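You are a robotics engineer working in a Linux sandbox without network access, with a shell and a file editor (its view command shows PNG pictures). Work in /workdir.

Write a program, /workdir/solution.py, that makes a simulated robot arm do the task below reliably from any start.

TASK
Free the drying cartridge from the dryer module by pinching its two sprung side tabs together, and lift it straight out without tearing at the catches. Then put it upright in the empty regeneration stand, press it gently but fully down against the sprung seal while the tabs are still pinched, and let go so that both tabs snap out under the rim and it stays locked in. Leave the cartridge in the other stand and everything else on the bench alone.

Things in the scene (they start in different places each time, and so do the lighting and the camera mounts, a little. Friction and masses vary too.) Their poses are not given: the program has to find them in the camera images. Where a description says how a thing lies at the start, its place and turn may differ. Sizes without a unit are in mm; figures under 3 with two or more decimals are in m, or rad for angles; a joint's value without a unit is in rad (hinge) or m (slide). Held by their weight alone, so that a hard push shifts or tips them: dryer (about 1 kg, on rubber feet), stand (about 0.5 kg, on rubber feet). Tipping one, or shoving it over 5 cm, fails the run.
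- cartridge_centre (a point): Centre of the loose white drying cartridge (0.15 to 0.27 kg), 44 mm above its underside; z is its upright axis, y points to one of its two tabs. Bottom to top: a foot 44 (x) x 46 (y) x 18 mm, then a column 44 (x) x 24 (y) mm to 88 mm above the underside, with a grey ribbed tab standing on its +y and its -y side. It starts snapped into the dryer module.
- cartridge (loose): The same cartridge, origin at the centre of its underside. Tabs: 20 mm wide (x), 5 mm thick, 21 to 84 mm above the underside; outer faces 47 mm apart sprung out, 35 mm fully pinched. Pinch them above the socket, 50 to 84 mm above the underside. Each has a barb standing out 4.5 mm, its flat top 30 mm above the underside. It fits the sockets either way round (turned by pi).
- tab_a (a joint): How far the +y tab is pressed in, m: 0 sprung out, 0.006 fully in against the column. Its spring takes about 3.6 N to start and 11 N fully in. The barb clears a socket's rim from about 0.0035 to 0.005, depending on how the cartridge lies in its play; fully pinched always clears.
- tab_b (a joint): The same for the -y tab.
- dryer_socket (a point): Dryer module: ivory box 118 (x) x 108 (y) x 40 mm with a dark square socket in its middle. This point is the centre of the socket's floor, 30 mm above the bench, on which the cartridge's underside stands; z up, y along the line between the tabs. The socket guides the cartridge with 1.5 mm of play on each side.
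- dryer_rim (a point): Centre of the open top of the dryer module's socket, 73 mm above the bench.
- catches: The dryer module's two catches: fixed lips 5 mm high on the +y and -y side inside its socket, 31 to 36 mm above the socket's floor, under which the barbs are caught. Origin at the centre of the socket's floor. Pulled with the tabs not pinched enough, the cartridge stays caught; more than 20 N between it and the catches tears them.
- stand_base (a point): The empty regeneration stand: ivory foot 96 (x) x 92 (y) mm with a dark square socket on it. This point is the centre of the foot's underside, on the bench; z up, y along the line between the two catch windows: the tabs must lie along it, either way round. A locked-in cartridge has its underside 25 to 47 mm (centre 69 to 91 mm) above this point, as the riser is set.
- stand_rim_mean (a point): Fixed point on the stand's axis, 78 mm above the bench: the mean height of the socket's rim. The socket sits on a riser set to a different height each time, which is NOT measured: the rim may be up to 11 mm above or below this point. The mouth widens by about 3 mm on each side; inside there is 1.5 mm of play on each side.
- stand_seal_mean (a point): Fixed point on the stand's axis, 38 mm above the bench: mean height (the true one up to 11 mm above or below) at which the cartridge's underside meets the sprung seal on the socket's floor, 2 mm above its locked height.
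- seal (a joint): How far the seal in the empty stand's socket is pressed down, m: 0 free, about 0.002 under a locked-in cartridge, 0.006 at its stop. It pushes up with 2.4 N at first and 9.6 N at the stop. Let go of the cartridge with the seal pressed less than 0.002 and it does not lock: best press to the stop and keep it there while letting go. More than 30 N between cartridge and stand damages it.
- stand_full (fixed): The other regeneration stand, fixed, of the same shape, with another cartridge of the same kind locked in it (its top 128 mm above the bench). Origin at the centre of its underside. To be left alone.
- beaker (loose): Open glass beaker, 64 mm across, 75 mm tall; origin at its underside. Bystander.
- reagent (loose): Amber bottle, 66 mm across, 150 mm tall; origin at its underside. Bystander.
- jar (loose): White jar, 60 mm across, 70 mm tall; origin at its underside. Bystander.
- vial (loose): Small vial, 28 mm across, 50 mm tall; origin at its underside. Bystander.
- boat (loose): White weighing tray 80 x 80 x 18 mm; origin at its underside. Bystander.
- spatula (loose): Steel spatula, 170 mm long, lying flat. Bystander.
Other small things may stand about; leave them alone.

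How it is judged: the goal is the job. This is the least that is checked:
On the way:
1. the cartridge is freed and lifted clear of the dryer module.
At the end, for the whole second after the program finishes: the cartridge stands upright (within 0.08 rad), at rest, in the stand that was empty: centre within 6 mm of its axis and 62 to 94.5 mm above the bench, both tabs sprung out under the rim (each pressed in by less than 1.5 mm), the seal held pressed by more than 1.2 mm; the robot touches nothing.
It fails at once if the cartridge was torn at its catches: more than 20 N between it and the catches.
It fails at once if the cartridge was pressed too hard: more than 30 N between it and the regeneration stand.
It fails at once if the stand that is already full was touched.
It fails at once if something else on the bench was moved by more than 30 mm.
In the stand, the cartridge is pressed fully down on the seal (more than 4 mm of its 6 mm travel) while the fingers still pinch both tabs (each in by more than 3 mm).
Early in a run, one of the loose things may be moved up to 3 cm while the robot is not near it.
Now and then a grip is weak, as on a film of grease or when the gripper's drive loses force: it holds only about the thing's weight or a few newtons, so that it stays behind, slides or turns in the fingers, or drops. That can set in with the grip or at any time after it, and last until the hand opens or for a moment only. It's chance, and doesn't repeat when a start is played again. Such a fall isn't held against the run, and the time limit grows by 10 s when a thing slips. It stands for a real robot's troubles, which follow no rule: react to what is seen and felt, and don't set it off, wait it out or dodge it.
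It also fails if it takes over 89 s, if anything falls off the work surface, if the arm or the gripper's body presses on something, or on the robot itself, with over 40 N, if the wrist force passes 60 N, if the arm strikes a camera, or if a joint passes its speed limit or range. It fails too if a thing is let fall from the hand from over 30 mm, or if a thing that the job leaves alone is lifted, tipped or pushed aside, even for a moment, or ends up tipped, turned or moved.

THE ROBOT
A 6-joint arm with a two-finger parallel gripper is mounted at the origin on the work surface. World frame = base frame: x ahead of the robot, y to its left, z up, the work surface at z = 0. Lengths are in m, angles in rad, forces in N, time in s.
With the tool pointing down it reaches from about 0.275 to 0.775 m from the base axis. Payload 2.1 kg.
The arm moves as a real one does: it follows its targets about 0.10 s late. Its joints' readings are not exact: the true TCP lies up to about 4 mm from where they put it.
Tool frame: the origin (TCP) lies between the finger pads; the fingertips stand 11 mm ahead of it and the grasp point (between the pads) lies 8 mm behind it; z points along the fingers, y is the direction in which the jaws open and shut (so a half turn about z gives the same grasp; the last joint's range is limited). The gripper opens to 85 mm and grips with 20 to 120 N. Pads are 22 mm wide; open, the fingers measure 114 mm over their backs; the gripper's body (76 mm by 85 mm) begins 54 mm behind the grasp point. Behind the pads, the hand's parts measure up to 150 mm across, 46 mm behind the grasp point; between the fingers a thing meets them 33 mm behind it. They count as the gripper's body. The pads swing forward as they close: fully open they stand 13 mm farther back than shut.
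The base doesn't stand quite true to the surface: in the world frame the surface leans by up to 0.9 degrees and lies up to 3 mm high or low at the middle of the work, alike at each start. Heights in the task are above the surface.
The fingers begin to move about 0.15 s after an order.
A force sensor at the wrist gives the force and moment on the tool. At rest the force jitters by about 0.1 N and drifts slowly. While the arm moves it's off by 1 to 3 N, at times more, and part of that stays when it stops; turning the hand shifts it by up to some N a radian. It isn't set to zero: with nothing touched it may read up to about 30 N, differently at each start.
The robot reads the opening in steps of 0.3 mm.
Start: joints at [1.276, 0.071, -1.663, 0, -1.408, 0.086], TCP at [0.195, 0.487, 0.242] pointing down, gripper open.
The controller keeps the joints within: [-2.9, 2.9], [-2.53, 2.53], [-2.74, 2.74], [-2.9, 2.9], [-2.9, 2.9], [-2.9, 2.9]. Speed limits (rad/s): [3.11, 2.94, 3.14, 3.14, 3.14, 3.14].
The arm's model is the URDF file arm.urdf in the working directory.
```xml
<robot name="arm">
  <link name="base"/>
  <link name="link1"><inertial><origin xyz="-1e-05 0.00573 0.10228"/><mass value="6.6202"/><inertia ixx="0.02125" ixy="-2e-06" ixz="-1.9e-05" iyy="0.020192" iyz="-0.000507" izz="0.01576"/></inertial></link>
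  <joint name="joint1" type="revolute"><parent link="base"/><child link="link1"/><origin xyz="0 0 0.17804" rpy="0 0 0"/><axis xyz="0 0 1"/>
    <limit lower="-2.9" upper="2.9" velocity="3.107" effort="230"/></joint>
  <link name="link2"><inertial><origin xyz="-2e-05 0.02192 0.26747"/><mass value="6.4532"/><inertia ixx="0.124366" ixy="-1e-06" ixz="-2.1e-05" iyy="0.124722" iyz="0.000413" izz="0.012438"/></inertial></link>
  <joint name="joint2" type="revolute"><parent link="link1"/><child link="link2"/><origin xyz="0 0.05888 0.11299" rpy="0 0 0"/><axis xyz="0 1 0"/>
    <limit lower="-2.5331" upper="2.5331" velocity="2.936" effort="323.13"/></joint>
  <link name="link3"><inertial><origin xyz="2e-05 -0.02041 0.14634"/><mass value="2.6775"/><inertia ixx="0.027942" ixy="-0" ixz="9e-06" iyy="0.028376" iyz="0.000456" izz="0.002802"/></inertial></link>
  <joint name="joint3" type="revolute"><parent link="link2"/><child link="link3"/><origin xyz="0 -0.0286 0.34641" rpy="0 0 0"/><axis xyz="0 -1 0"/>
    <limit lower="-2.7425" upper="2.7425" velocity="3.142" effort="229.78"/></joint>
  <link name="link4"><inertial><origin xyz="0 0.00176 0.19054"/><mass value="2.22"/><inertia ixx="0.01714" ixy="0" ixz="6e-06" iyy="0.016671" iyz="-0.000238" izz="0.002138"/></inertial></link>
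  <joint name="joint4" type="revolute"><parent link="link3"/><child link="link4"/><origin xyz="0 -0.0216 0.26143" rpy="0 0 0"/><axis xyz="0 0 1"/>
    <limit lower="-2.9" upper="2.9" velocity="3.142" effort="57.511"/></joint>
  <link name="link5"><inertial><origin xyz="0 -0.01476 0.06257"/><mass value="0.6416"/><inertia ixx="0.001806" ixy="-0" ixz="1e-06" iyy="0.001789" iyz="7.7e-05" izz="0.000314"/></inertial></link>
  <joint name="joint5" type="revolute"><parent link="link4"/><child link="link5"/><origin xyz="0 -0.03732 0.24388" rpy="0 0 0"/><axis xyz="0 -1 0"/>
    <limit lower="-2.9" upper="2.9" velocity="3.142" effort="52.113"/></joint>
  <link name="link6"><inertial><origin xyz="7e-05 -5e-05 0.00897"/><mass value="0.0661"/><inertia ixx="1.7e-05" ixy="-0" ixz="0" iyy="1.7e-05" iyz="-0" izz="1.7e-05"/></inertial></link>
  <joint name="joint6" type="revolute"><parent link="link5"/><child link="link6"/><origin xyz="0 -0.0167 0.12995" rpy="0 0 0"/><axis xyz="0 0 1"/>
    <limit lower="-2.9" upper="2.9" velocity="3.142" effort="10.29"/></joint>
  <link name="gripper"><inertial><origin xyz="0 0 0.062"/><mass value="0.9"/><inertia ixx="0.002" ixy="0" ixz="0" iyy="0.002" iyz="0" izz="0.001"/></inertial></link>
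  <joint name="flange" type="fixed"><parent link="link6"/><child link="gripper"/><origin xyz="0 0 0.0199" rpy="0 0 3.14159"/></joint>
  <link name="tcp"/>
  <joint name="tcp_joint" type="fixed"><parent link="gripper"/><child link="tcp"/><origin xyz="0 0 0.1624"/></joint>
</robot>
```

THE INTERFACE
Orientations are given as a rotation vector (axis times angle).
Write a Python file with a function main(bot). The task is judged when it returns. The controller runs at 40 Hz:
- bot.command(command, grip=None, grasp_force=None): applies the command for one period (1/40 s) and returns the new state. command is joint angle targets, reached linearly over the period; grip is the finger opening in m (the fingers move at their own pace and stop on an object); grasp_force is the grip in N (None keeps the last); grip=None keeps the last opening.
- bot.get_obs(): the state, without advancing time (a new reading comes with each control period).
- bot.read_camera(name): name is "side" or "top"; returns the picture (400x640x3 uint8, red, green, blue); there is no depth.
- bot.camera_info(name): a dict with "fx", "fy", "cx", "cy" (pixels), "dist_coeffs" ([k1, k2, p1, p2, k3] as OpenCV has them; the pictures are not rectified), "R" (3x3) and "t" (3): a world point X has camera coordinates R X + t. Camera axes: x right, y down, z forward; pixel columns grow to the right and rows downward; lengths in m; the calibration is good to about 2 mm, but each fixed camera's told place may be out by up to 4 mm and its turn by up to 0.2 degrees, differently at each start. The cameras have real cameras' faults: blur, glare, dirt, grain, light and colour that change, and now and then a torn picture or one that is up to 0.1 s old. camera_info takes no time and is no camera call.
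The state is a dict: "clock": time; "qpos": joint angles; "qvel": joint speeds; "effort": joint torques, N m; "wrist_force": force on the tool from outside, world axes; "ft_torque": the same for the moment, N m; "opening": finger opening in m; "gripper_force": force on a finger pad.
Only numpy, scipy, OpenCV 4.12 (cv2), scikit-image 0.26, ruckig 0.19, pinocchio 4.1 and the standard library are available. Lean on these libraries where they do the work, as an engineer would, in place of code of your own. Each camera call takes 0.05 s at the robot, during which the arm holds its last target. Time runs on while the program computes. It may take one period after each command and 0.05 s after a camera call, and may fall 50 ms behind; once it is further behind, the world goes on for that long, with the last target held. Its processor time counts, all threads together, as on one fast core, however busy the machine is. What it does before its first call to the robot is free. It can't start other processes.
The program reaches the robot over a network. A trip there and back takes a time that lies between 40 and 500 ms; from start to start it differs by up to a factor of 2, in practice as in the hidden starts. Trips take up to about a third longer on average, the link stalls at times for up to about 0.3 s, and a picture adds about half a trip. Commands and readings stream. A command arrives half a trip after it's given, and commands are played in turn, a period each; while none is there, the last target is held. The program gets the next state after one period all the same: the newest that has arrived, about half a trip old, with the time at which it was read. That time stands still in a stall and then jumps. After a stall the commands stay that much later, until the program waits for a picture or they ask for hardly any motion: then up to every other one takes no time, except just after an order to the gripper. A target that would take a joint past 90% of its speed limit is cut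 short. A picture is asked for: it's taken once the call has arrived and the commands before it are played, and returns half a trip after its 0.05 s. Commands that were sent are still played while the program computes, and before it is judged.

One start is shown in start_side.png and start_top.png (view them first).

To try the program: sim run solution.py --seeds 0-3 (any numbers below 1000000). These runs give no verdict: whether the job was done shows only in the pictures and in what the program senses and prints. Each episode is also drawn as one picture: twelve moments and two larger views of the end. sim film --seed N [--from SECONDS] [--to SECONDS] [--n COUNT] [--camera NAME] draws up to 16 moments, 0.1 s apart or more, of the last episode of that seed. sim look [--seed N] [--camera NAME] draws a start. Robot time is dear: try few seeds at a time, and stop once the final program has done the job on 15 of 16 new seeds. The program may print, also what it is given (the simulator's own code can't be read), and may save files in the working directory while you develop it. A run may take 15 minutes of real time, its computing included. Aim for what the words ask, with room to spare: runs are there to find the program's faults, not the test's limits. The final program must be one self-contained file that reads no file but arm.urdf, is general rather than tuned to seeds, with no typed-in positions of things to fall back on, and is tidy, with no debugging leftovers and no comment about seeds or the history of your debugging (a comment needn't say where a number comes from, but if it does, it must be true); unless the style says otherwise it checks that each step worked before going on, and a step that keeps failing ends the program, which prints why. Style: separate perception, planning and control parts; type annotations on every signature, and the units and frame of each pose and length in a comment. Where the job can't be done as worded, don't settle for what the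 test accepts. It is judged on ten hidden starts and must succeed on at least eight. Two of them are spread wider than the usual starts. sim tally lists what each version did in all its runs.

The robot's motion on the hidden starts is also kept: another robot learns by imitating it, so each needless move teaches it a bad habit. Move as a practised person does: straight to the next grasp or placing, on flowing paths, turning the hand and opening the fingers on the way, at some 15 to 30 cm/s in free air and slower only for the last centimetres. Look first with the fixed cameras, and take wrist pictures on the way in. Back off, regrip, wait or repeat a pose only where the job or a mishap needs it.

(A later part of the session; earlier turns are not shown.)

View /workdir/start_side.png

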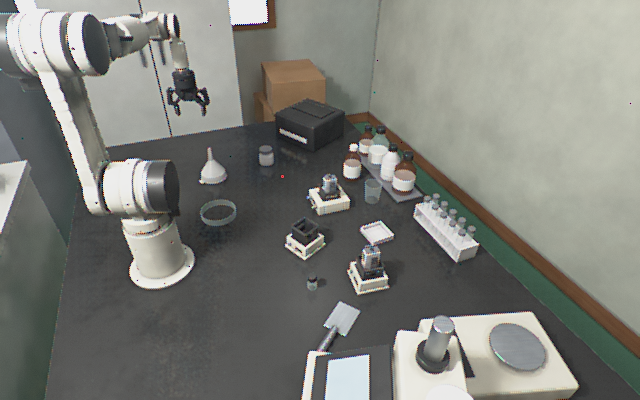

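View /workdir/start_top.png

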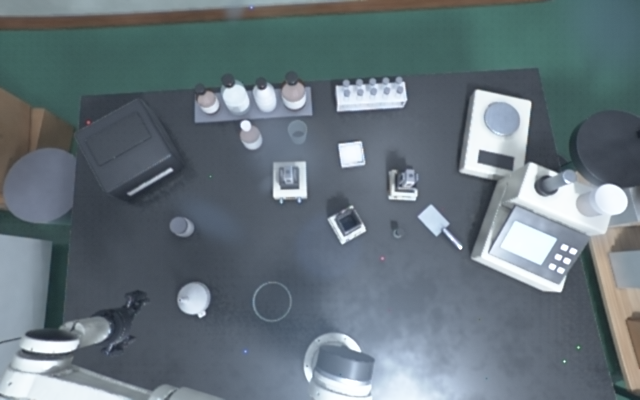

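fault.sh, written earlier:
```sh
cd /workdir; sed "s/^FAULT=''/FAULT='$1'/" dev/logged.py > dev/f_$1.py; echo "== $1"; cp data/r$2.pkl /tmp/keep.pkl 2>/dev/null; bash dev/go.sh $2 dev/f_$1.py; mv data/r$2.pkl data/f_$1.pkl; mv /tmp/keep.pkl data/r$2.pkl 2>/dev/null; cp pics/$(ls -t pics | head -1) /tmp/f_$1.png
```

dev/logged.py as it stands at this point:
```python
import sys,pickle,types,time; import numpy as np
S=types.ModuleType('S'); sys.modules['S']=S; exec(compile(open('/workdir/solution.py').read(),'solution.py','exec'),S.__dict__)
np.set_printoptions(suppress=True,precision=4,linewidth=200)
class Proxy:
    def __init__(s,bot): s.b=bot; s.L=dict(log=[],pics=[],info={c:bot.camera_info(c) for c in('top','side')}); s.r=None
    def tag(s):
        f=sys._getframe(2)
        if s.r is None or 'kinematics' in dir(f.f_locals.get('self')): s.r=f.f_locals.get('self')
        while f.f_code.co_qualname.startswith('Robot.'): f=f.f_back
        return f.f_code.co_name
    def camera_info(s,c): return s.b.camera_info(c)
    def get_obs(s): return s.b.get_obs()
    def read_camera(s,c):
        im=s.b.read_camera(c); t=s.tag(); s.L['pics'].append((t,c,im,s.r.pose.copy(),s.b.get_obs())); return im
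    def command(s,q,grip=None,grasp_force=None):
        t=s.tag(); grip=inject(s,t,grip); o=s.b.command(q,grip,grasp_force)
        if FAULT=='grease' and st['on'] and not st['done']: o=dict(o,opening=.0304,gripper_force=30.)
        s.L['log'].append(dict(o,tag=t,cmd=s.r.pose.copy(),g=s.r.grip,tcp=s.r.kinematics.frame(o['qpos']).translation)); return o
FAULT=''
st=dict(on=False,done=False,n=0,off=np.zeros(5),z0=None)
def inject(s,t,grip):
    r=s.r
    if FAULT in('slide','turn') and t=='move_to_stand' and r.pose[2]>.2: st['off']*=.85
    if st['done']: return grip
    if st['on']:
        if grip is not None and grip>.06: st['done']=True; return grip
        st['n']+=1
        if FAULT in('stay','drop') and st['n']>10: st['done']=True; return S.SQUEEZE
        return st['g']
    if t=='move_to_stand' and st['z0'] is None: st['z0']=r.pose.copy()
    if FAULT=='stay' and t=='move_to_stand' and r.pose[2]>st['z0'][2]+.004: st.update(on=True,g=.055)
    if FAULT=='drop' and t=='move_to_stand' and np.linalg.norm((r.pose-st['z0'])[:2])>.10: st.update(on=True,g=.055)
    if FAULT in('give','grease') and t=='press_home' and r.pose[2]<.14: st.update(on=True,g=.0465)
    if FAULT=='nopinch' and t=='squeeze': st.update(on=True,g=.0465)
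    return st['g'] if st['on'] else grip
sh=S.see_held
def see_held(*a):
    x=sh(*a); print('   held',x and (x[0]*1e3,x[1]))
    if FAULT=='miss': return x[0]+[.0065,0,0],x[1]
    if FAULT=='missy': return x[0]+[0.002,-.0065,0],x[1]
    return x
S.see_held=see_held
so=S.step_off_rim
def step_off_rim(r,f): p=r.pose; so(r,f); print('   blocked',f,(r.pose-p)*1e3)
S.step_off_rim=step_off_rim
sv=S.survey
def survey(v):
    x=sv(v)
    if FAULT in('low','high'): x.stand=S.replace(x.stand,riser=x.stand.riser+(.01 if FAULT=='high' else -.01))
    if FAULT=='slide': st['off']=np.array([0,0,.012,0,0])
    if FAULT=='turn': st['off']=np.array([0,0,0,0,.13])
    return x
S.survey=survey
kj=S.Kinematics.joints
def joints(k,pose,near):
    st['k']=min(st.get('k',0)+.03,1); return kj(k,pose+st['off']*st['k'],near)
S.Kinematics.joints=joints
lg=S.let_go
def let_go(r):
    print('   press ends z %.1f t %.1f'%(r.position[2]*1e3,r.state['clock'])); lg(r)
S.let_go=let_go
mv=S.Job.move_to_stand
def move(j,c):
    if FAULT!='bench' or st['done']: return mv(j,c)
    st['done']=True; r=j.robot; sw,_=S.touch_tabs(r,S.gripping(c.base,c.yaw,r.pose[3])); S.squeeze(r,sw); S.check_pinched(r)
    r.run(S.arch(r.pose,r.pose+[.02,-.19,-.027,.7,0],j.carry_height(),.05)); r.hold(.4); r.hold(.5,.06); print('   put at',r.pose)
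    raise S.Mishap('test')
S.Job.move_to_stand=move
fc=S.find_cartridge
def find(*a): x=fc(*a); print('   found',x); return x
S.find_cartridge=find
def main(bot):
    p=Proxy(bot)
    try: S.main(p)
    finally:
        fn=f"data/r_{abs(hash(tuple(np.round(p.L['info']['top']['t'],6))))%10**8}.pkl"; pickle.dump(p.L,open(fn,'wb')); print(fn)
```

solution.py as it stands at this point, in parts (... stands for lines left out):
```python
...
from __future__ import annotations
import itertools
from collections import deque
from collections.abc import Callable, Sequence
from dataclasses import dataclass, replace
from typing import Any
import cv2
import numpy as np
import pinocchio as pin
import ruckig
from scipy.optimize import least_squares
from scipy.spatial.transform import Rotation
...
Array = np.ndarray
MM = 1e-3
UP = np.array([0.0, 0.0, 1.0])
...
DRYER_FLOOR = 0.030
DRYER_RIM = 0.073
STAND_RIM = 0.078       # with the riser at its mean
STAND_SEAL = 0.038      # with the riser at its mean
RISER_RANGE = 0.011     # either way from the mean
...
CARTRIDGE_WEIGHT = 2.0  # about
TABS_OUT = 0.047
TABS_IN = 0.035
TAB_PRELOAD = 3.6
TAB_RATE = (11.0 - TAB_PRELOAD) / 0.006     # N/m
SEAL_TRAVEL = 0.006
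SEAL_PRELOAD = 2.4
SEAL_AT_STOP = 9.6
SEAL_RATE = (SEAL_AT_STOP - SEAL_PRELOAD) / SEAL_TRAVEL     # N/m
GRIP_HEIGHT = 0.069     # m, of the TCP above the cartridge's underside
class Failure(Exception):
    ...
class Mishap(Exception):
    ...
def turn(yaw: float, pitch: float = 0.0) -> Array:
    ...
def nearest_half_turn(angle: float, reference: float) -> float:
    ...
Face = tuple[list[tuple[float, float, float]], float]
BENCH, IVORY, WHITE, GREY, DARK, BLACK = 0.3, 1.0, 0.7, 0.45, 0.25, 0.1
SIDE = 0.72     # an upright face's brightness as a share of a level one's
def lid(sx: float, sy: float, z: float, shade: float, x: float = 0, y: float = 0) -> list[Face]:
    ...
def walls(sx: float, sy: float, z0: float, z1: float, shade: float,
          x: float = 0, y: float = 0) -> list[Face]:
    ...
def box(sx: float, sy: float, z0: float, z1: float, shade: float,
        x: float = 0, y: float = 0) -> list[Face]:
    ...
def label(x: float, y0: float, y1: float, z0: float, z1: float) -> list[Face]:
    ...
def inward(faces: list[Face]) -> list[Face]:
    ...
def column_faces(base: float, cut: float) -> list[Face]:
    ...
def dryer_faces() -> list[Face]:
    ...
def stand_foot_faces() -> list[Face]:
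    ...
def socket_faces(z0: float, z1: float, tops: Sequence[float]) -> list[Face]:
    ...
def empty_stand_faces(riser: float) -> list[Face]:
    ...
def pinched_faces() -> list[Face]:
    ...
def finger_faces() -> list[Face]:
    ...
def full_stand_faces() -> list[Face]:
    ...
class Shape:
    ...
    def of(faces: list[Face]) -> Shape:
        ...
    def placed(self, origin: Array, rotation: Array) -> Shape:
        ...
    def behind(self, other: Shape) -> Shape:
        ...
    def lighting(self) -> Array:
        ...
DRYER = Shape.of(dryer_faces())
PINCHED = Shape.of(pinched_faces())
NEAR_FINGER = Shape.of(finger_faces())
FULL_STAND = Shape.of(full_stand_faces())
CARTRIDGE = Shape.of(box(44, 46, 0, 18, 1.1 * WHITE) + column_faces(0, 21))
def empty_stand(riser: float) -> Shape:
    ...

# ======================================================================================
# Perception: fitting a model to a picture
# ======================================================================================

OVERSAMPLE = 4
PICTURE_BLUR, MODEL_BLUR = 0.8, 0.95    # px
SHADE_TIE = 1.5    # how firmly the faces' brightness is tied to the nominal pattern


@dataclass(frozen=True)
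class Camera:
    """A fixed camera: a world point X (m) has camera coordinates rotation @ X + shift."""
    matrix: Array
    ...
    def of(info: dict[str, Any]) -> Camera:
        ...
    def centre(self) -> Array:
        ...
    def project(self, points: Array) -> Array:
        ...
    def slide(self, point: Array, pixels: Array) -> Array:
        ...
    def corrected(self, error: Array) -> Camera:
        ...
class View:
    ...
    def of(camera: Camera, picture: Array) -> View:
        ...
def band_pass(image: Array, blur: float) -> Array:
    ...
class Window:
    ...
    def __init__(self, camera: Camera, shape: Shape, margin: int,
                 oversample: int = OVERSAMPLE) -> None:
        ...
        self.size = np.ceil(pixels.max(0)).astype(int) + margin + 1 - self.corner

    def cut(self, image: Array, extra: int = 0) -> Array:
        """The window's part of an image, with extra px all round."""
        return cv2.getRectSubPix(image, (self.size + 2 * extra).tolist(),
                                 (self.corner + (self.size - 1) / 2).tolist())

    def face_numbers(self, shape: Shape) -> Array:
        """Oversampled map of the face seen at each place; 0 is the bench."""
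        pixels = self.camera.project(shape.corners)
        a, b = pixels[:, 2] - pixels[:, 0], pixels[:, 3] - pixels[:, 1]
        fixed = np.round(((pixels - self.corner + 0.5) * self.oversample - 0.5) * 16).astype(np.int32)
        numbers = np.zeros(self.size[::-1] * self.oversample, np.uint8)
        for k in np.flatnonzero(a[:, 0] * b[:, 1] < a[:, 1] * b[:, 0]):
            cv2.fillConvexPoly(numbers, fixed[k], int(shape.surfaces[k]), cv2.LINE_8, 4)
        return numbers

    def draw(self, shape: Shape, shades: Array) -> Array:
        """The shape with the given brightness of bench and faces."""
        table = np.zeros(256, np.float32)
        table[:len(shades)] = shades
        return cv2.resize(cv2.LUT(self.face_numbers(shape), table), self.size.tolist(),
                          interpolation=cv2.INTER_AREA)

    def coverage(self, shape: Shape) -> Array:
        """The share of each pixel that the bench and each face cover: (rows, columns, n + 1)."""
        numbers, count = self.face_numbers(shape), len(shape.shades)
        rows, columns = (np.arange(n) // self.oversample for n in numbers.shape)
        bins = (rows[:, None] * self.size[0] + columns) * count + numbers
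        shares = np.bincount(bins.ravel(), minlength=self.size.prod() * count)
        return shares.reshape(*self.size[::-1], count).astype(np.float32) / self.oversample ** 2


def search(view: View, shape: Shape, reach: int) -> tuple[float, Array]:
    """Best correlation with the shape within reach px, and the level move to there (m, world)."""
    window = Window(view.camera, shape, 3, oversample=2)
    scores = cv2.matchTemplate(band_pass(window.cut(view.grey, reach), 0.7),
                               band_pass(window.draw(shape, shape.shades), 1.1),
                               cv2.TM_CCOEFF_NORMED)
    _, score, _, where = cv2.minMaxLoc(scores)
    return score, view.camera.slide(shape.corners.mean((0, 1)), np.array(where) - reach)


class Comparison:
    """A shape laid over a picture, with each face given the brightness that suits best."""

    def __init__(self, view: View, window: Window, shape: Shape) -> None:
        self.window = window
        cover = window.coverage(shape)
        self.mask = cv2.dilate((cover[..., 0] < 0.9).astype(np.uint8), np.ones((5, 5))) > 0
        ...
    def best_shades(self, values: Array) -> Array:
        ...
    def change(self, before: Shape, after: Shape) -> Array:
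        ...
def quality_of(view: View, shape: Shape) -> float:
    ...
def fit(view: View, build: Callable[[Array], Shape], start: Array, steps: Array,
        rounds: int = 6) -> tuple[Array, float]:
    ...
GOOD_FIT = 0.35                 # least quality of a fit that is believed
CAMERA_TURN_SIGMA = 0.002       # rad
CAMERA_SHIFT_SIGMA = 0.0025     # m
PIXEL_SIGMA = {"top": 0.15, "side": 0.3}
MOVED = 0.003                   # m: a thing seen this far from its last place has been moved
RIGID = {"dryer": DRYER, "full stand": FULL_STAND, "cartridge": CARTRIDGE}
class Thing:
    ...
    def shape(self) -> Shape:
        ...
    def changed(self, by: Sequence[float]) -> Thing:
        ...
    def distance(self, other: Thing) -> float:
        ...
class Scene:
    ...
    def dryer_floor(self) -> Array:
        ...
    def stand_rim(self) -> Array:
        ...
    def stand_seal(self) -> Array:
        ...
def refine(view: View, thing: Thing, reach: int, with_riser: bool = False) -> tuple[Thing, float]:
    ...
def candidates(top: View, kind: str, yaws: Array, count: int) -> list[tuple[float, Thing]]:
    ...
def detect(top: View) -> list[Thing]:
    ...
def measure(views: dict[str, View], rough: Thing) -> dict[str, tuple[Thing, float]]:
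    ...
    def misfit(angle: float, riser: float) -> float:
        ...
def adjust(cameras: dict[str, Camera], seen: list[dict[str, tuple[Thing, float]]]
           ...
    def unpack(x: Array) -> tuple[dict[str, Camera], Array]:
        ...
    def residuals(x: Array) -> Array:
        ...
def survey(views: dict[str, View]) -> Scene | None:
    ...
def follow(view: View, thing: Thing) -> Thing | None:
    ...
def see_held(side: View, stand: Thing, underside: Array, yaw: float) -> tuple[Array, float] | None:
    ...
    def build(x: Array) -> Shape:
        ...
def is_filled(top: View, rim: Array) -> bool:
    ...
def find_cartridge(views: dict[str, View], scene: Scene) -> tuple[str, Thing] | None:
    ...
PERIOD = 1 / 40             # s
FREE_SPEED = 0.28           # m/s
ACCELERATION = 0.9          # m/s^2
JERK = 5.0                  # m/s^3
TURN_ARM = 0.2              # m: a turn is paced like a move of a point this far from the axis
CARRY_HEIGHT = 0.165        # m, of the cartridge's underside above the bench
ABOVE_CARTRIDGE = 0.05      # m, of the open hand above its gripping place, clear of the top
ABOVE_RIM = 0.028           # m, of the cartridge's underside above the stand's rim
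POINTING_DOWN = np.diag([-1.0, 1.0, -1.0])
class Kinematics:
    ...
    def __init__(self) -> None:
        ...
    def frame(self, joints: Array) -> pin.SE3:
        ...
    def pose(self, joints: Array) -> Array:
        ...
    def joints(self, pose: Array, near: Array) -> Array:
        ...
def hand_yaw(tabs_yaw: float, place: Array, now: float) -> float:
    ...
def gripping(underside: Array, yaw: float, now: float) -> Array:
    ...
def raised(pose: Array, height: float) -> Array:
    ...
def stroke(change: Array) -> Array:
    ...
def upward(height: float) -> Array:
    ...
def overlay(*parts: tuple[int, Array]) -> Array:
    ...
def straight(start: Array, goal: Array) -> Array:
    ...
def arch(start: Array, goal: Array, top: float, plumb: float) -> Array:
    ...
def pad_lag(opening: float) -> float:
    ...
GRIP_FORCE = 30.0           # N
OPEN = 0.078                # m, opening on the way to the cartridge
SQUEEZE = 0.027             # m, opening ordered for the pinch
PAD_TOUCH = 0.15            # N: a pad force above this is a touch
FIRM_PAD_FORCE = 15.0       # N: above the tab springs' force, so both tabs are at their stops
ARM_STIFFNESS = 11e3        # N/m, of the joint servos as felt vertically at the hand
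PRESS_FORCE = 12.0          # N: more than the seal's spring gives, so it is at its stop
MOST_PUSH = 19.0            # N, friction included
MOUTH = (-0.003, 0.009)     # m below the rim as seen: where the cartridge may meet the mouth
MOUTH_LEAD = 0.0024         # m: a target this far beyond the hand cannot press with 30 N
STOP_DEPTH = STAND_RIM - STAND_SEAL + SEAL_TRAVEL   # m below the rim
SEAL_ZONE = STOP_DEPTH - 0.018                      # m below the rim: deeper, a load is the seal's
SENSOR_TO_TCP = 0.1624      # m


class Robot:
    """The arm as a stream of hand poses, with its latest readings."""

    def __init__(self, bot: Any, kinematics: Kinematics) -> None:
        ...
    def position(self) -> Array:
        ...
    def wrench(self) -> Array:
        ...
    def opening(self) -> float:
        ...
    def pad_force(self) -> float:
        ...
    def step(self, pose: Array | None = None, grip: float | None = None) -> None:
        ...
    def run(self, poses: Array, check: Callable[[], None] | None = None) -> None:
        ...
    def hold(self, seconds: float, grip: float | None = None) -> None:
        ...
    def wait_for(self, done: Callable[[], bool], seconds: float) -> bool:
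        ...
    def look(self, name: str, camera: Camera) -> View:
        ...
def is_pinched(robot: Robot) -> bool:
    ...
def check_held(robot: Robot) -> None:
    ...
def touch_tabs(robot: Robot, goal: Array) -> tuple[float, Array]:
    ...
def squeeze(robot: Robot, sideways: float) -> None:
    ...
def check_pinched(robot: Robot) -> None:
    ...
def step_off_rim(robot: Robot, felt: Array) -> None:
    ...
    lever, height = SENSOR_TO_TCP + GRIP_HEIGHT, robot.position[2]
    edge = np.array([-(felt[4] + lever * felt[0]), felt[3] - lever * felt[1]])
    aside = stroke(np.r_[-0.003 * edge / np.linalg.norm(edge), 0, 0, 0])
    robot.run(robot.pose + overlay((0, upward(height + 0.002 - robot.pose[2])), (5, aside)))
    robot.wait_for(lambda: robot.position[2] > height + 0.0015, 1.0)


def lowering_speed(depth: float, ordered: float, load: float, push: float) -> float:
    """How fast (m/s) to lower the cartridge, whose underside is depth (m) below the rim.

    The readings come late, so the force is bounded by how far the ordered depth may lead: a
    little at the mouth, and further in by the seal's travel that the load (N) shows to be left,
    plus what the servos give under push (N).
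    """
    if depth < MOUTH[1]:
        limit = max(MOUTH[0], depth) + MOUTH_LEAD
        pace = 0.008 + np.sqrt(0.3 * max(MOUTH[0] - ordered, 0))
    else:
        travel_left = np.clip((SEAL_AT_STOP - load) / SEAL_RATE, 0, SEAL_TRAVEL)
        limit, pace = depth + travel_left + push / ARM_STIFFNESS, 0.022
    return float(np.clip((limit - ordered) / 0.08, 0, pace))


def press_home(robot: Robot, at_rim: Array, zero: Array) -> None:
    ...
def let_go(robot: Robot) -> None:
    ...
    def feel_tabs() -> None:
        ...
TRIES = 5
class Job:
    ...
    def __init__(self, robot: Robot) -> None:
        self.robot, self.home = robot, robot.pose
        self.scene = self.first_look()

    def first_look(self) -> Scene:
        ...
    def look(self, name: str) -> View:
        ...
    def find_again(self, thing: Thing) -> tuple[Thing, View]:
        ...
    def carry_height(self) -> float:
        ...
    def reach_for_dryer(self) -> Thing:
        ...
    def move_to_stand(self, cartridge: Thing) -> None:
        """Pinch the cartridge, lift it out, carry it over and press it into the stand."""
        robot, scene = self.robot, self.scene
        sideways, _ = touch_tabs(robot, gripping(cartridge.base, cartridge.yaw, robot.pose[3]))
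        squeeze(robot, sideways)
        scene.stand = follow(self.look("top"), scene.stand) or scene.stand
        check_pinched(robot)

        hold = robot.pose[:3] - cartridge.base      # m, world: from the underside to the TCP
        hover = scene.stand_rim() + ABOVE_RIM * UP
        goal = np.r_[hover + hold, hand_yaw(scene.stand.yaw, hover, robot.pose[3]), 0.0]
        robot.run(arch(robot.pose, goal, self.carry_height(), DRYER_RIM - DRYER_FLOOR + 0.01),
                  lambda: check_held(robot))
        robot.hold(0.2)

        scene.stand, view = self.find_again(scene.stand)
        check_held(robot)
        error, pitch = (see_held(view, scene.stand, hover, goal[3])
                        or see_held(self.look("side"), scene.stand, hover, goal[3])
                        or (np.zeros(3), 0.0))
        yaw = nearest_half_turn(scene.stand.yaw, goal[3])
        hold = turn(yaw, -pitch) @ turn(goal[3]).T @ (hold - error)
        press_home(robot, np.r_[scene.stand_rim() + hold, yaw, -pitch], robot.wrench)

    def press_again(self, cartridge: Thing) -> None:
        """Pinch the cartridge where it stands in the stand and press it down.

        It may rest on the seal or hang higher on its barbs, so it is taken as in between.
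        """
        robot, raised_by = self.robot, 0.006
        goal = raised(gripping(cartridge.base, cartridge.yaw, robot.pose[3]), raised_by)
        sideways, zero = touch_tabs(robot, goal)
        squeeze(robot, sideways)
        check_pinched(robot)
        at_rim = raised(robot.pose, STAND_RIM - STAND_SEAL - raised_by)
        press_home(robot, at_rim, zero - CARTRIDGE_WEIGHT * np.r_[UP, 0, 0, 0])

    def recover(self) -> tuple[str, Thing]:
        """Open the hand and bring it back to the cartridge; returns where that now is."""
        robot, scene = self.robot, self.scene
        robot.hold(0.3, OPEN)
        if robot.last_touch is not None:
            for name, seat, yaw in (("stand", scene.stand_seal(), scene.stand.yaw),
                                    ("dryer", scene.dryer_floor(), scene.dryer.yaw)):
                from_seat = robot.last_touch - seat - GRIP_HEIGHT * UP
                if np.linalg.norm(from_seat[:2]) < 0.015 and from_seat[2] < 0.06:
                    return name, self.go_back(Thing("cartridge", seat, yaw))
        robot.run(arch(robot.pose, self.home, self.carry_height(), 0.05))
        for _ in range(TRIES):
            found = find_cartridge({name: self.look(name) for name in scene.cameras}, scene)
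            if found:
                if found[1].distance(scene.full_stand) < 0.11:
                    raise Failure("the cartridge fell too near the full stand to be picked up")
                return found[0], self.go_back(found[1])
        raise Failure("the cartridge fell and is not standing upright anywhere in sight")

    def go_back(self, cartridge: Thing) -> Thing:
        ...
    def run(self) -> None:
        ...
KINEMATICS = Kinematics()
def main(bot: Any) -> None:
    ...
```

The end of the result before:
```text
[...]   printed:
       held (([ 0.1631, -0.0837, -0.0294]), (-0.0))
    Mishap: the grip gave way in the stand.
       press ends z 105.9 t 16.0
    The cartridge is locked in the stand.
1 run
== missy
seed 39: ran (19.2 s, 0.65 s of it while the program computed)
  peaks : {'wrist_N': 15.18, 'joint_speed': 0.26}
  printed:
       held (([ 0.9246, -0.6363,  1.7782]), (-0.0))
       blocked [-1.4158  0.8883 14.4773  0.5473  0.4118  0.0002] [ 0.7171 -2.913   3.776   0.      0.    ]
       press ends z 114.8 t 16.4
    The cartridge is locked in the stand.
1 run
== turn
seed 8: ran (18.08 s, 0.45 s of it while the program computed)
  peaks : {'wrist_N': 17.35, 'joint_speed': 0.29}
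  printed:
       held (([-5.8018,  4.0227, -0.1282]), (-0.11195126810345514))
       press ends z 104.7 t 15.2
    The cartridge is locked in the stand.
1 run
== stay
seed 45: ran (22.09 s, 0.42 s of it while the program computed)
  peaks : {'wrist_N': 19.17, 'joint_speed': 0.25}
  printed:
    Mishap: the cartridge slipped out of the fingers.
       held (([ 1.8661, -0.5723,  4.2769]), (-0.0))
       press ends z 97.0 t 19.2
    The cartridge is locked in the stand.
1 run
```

```bash
cd /workdir; python3 dev/plot.py data/f_grease.pkl /tmp/p0.png 10 30
```

View /tmp/p0.png

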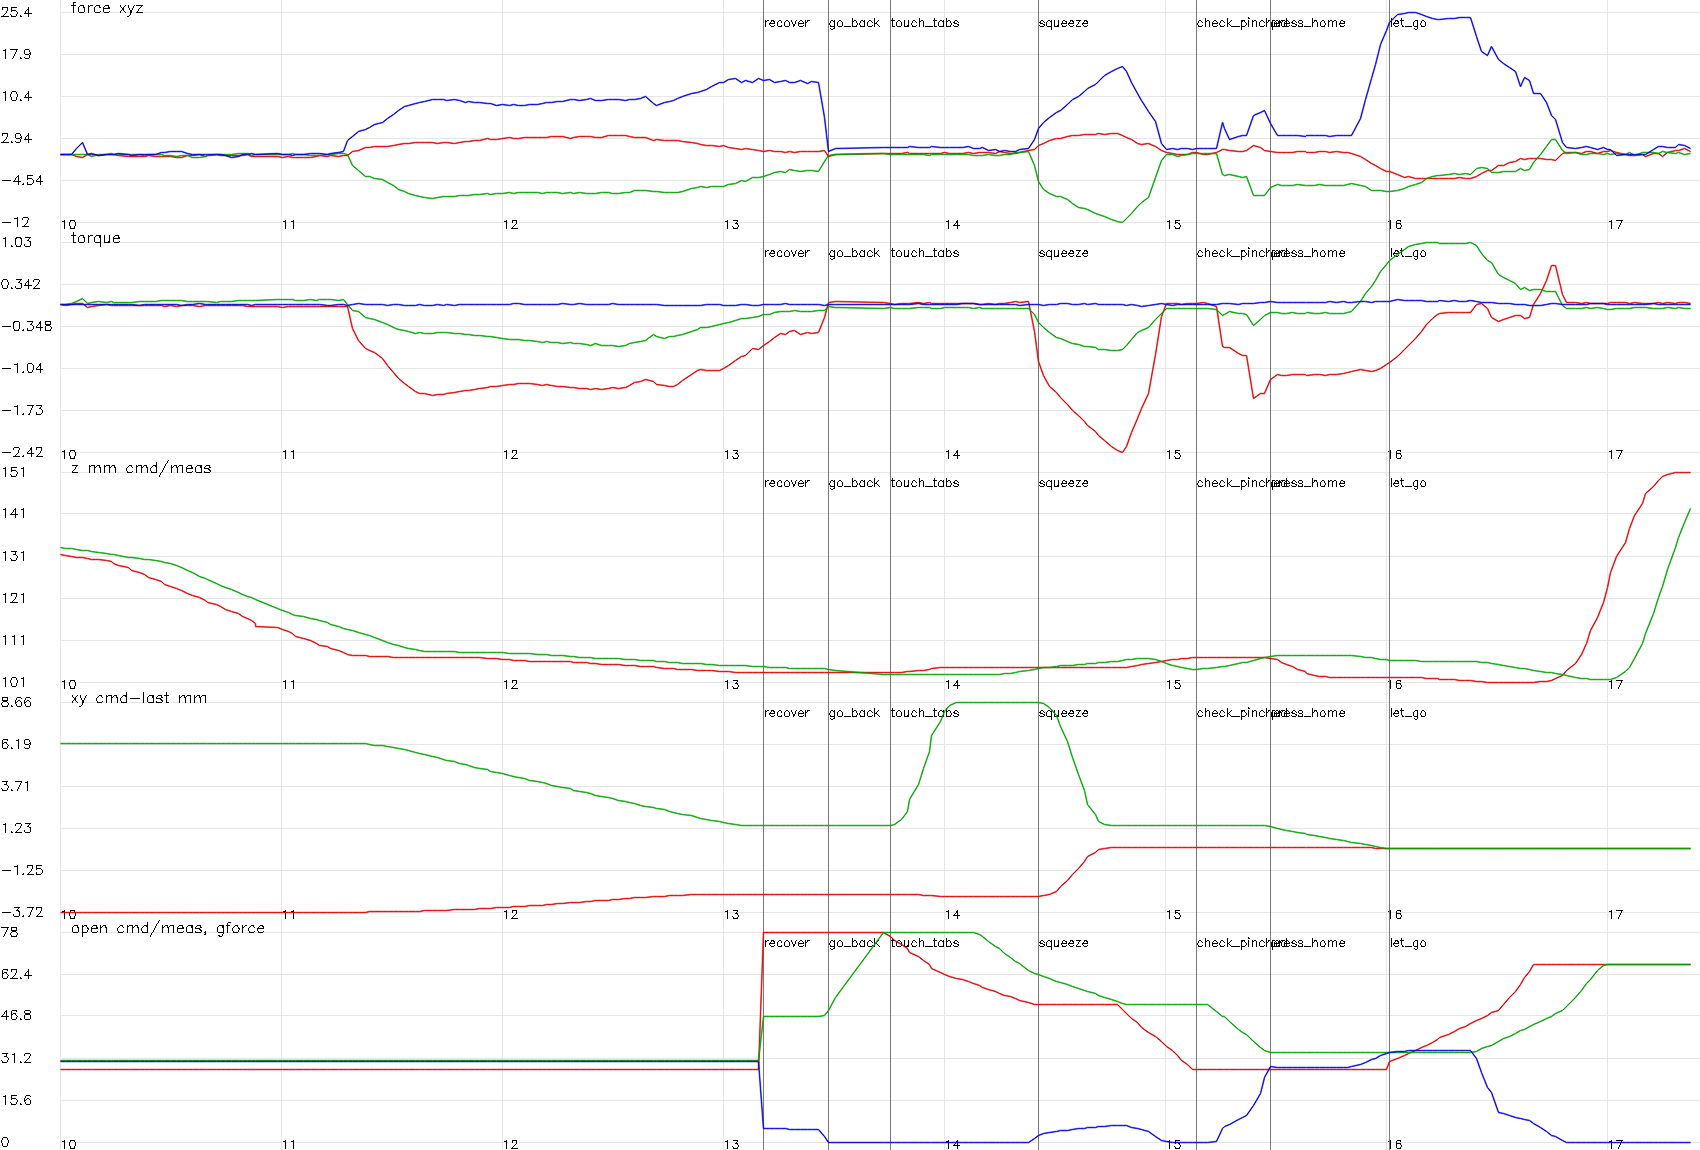

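```bash
cd /workdir; sim film --seed 13 --from 11 --to 18.8 --n 6 >/dev/null; python3 - <<'E'
import cv2,glob,os,numpy as np
f=sorted(glob.glob('pics/part_*_13.png'),key=os.path.getmtime)[-1]; im=cv2.imread(f); print(im.shape)
a=cv2.imread('/tmp/f_grease.png')[675+200:675+320,600+270:600+420]; b=cv2.imread('/tmp/f_high.png')[675+200:675+320,600+270:600+420]
cv2.imwrite('/tmp/z.png',cv2.resize(np.hstack([a,b]),None,fx=6,fy=6,interpolation=cv2.INTER_CUBIC))
E
```

View /tmp/z.png

```text
(600, 1200, 3)
```

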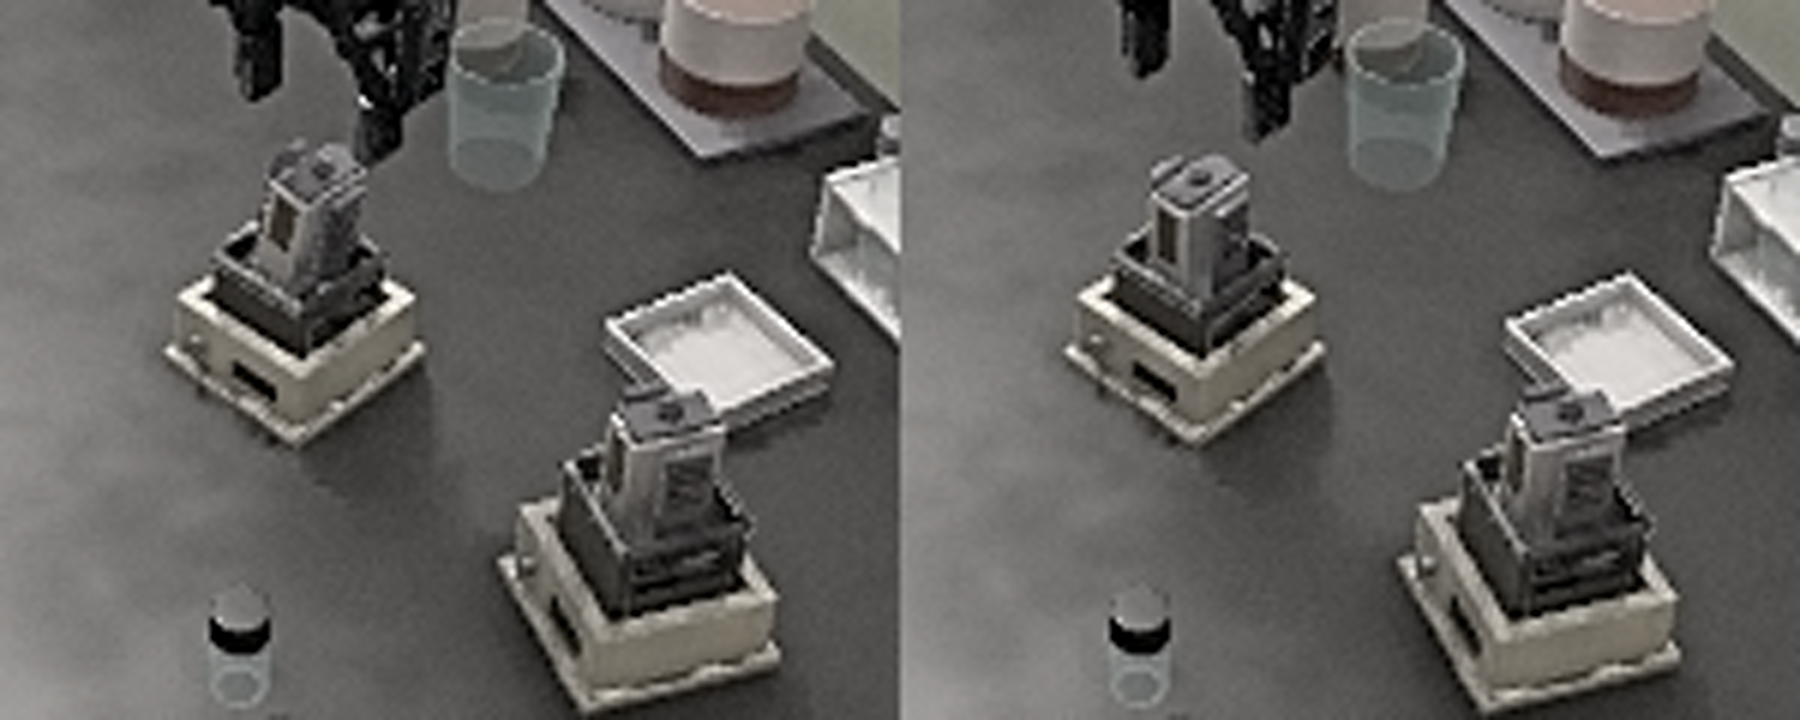

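```bash
cd /workdir; python3 - <<'E'
def sub(f,a,b,n=1):
    s=open(f).read(); assert a in s,(f,a); open(f,'w').write(s.replace(a,b,n))
def between(f,a,b,new):
    s=open(f).read(); i=s.index(a); j=s.index(b,i) if b else len(s); open(f,'w').write(s[:i]+new+s[j:])
A,B,C,D,E,F,G=['parts/'+n+'.py' for n in('a_head','b_models','c_fit','d_scene','e_plan','f_control','g_job')]
between(F,"def lowering_speed","def let_go",'''class Insertion:
    """Lowers the cartridge into the stand, yielding sideways, and presses the seal to its stop.

    Depths are those of the cartridge's underside below the rim, in m.
    """

    def __init__(self, robot: Robot, at_rim: Array, zero: Array, wary: bool = False) -> None:
        """at_rim is the hand pose with the underside in the middle of the rim, and zero the wrench
        with the cartridge hanging free. A wary insertion expects a hard stop at any depth."""
        self.robot, self.at_rim, self.zero, self.wary = robot, at_rim, zero, wary
        self.deepest = self.unloaded = self.depth       # unloaded: where no load was last felt
        self.stalled = 0.0                              # s since the last progress
        self.push = PRESS_FORCE + 1                     # N asked of the servos at the seal's stop
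        self.blocks = 0

    @property
    def depth(self) -> float:
        return self.at_rim[2] - self.robot.position[2]

    @property
    def ordered(self) -> float:
        return self.at_rim[2] - self.robot.pose[2]

    @property
    def felt(self) -> Array:
        """Force (N) and moment (N m) from the stand, world axes."""
        return self.robot.wrench - self.zero

    @property
    def load(self) -> float:
        """The upward force (N), less what may be friction on the socket's walls."""
        return self.felt[2] - 0.7 * max(np.linalg.norm(self.felt[:2]) - 2.5, 0)

    def wanted_speed(self) -> float:
        """How fast to go down (m/s).

        The readings come late, so the force is bounded by how far the ordered depth may lead
        the hand: by the seal's travel that is left plus the servos' give, and less at the mouth.
        """
        depth, force = self.depth, self.felt[2]
        if self.load > PRESS_FORCE or force > (MOST_PUSH if depth > SEAL_ZONE else 7):
            return 0.0
        if depth > SEAL_ZONE and force > 0.85 * SEAL_AT_STOP:
            self.push = min(self.push + 5 * PERIOD, MOST_PUSH)
        lead = np.clip((SEAL_AT_STOP - force) / SEAL_RATE, 0, SEAL_TRAVEL) + self.push / ARM_STIFFNESS
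        pace = 0.022
        if self.wary or depth < MOUTH[1]:
            lead = min(lead, MOUTH_LEAD)
            pace = 0.008 + np.sqrt(0.3 * max(MOUTH[0] - self.ordered, 0))
        return float(np.clip((max(depth, MOUTH[0]) + lead - self.ordered) / 0.08, 0, pace))

    def check_grip(self) -> None:
        """A load that goes on for longer than the seal's travel is the fingers sliding."""
        check_held(self.robot)
        if self.load < 2:
            self.unloaded = self.depth
        sliding = self.depth - self.unloaded > 1.5 * SEAL_TRAVEL or self.depth > STOP_DEPTH + 2 * RISER_RANGE
        if self.depth > HELD_BY_SOCKET and (sliding or not is_pinched(self.robot)):
            room_to_open = max(self.ordered - STOP_DEPTH, 0)
            self.robot.run(self.robot.pose + upward(room_to_open))
            raise Mishap("the grip gave way in the stand")

    def check_progress(self) -> None:
        self.stalled += PERIOD
        if self.depth > self.deepest + 0.0004:
            self.deepest, self.stalled = self.depth, 0.0
        if self.stalled > 0.8 and self.felt[2] > 4 and self.depth < HELD_BY_SOCKET:
            self.blocks += 1
            if self.blocks > 4:
                raise Failure("the cartridge will not go into the stand's mouth")
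            step_off_rim(self.robot, self.felt)
            self.deepest, self.stalled = self.depth, 0.0
        if self.stalled > 3:
            raise Mishap("the cartridge jammed in the stand")

    def run(self) -> None:
        robot = self.robot
        aligning = deque(np.diff(stroke((self.at_rim - robot.pose) * [1, 1, 0, 1, 1]), axis=0, prepend=0))
        speed, pressed = 0.0, 0
        while pressed < 3:
            if len(aligning) < 14:      # aligned before the mouth is reached
                speed = min(self.wanted_speed(), speed + 0.3 * PERIOD)
            sideways = self.felt[:2] * (self.depth > MOUTH[0])
            yielding = np.clip(0.0005 * (sideways - np.clip(sideways, -1, 1)), -0.004, 0.004)     # m/s
            move = np.r_[yielding, -speed, 0, 0] * PERIOD + (aligning.popleft() if aligning else 0)
            robot.step(robot.pose + move)
            self.check_grip()
            self.check_progress()
            pressed = pressed + 1 if self.depth > SEAL_ZONE and self.load > PRESS_FORCE else 0
        if self.depth - self.unloaded < 0.7 * SEAL_TRAVEL:
            raise Mishap("the cartridge stopped without pressing the seal through its travel")


''')
sub(F,"SENSOR_TO_TCP = ","HELD_BY_SOCKET = 0.016                              # m below the rim: deeper, it may be let go\nSENSOR_TO_TCP = ")
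sub(G,"        self.scene = self.first_look()\n","        self.scene = self.first_look()\n        self.offset = np.zeros(3)   # m, world, level: a place by the arm's joints less by the cameras\n")
sub(G,"        hover = scene.stand_rim()","        self.offset = hold * [1, 1, 0]\n        hover = scene.stand_rim()")
sub(G,"        yaw = nearest_half_turn(scene.stand.yaw, goal[3])\n","        if not pitch:\n            self.offset -= error * [1, 1, 0]\n        yaw = nearest_half_turn(scene.stand.yaw, goal[3])\n")
sub(G,"press_home(robot, np.r_[scene.stand_rim() + hold, yaw, -pitch], robot.wrench)","Insertion(robot, np.r_[scene.stand_rim() + hold, yaw, -pitch], robot.wrench).run()")
between(G,"        It may rest on the seal","    def recover",'''        It may rest on the seal or hang higher on its barbs, so it is taken as in between. It may
        also lean, so the hand keeps to the socket's axis and the pinch sets it upright.
        """
        robot, above_seal = self.robot, 0.006
        goal = raised(gripping(cartridge.base + self.offset, cartridge.yaw, robot.pose[3]), above_seal)
        _, zero = touch_tabs(robot, goal)
        squeeze(robot, 0.0)
        check_pinched(robot)
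        at_rim = raised(robot.pose, STAND_RIM - STAND_SEAL - above_seal)
        off_seal = robot.position[2] + 0.004
        robot.run(robot.pose + upward(0.005))
        robot.wait_for(lambda: robot.position[2] > off_seal, 0.6)
        Insertion(robot, at_rim, zero - CARTRIDGE_WEIGHT * np.r_[UP, 0, 0, 0], wary=True).run()

''')
sub(B,"0.1\n\n\nSIDE","0.1\nSIDE")
sub(C,"def face_numbers","def surface_map"); sub(C,"face_numbers","surface_map",9); sub(C,"map of the face seen","map of the surface seen")
sub(C,"brightness of bench and faces","brightness of each surface"); sub(C,"that the bench and each face cover: (rows, columns, n + 1)","that each surface covers: (rows, columns, surfaces)")
sub(C,"with each face given","with each surface given"); sub(C,"SHADE_TIE = 1.5    # how firmly the faces' brightness","SHADE_TIE = 1.5     # how firmly the surfaces' brightness")
s=open('dev/logged.py').read()
s=s.replace("        return f.f_code.co_name","        return 'press_home' if f.f_code.co_qualname.startswith('Insertion') else f.f_code.co_name")
s=s.replace("def main(bot)",'''ir=S.Insertion.run
def irun(i):
    try: ir(i)
    finally: print('   depth %.1f stroke %.1f load %.1f'%(i.depth*1e3,(i.depth-i.unloaded)*1e3,i.load))
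S.Insertion.run=irun
def main(bot)''')
open('dev/logged.py','w').write(s)
E
bash dev/fault.sh grease 13; cp /tmp/f_grease.png /tmp/g1.png; bash dev/fault.sh give 22;  bash dev/fault.sh low 43; python3 dev/plot.py data/f_grease.pkl /tmp/p0.png 10 40
```

View /tmp/p0.png

```text
== grease
seed 13: ran (16.07 s, 0.5 s of it while the program computed)
  peaks : {'wrist_N': 13.29, 'joint_speed': 0.34}
  printed:
       held (([ 0.4042, -0.2075,  0.0159]), (-0.0))
       depth 35.6 stroke 9.0 load 12.9
       press ends z 104.4 t 13.2
    The cartridge is locked in the stand.
1 run
== give
seed 22: ran (21.84 s, 0.55 s of it while the program computed)
  peaks : {'wrist_N': 16.64, 'joint_speed': 0.2}
  printed:
       held (([ 0.972 , -0.3776,  0.008 ]), (-0.0))
       depth 17.4 stroke 1.0 load -0.0
    Mishap: the grip gave way in the stand.
       depth 52.3 stroke 6.5 load 14.4
       press ends z 88.4 t 19.0
    The cartridge is locked in the stand.
1 run
== low
seed 43: ran (16.21 s, 0.62 s of it while the program computed)
  peaks : {'wrist_N': 17.09, 'joint_speed': 0.2}
  printed:
       held (([ 0.0942, -0.0636,  0.2835]), (-0.0))
       depth 35.7 stroke 6.3 load 13.7
       press ends z 113.0 t 13.4
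    The cartridge is locked in the stand.
1 run
```

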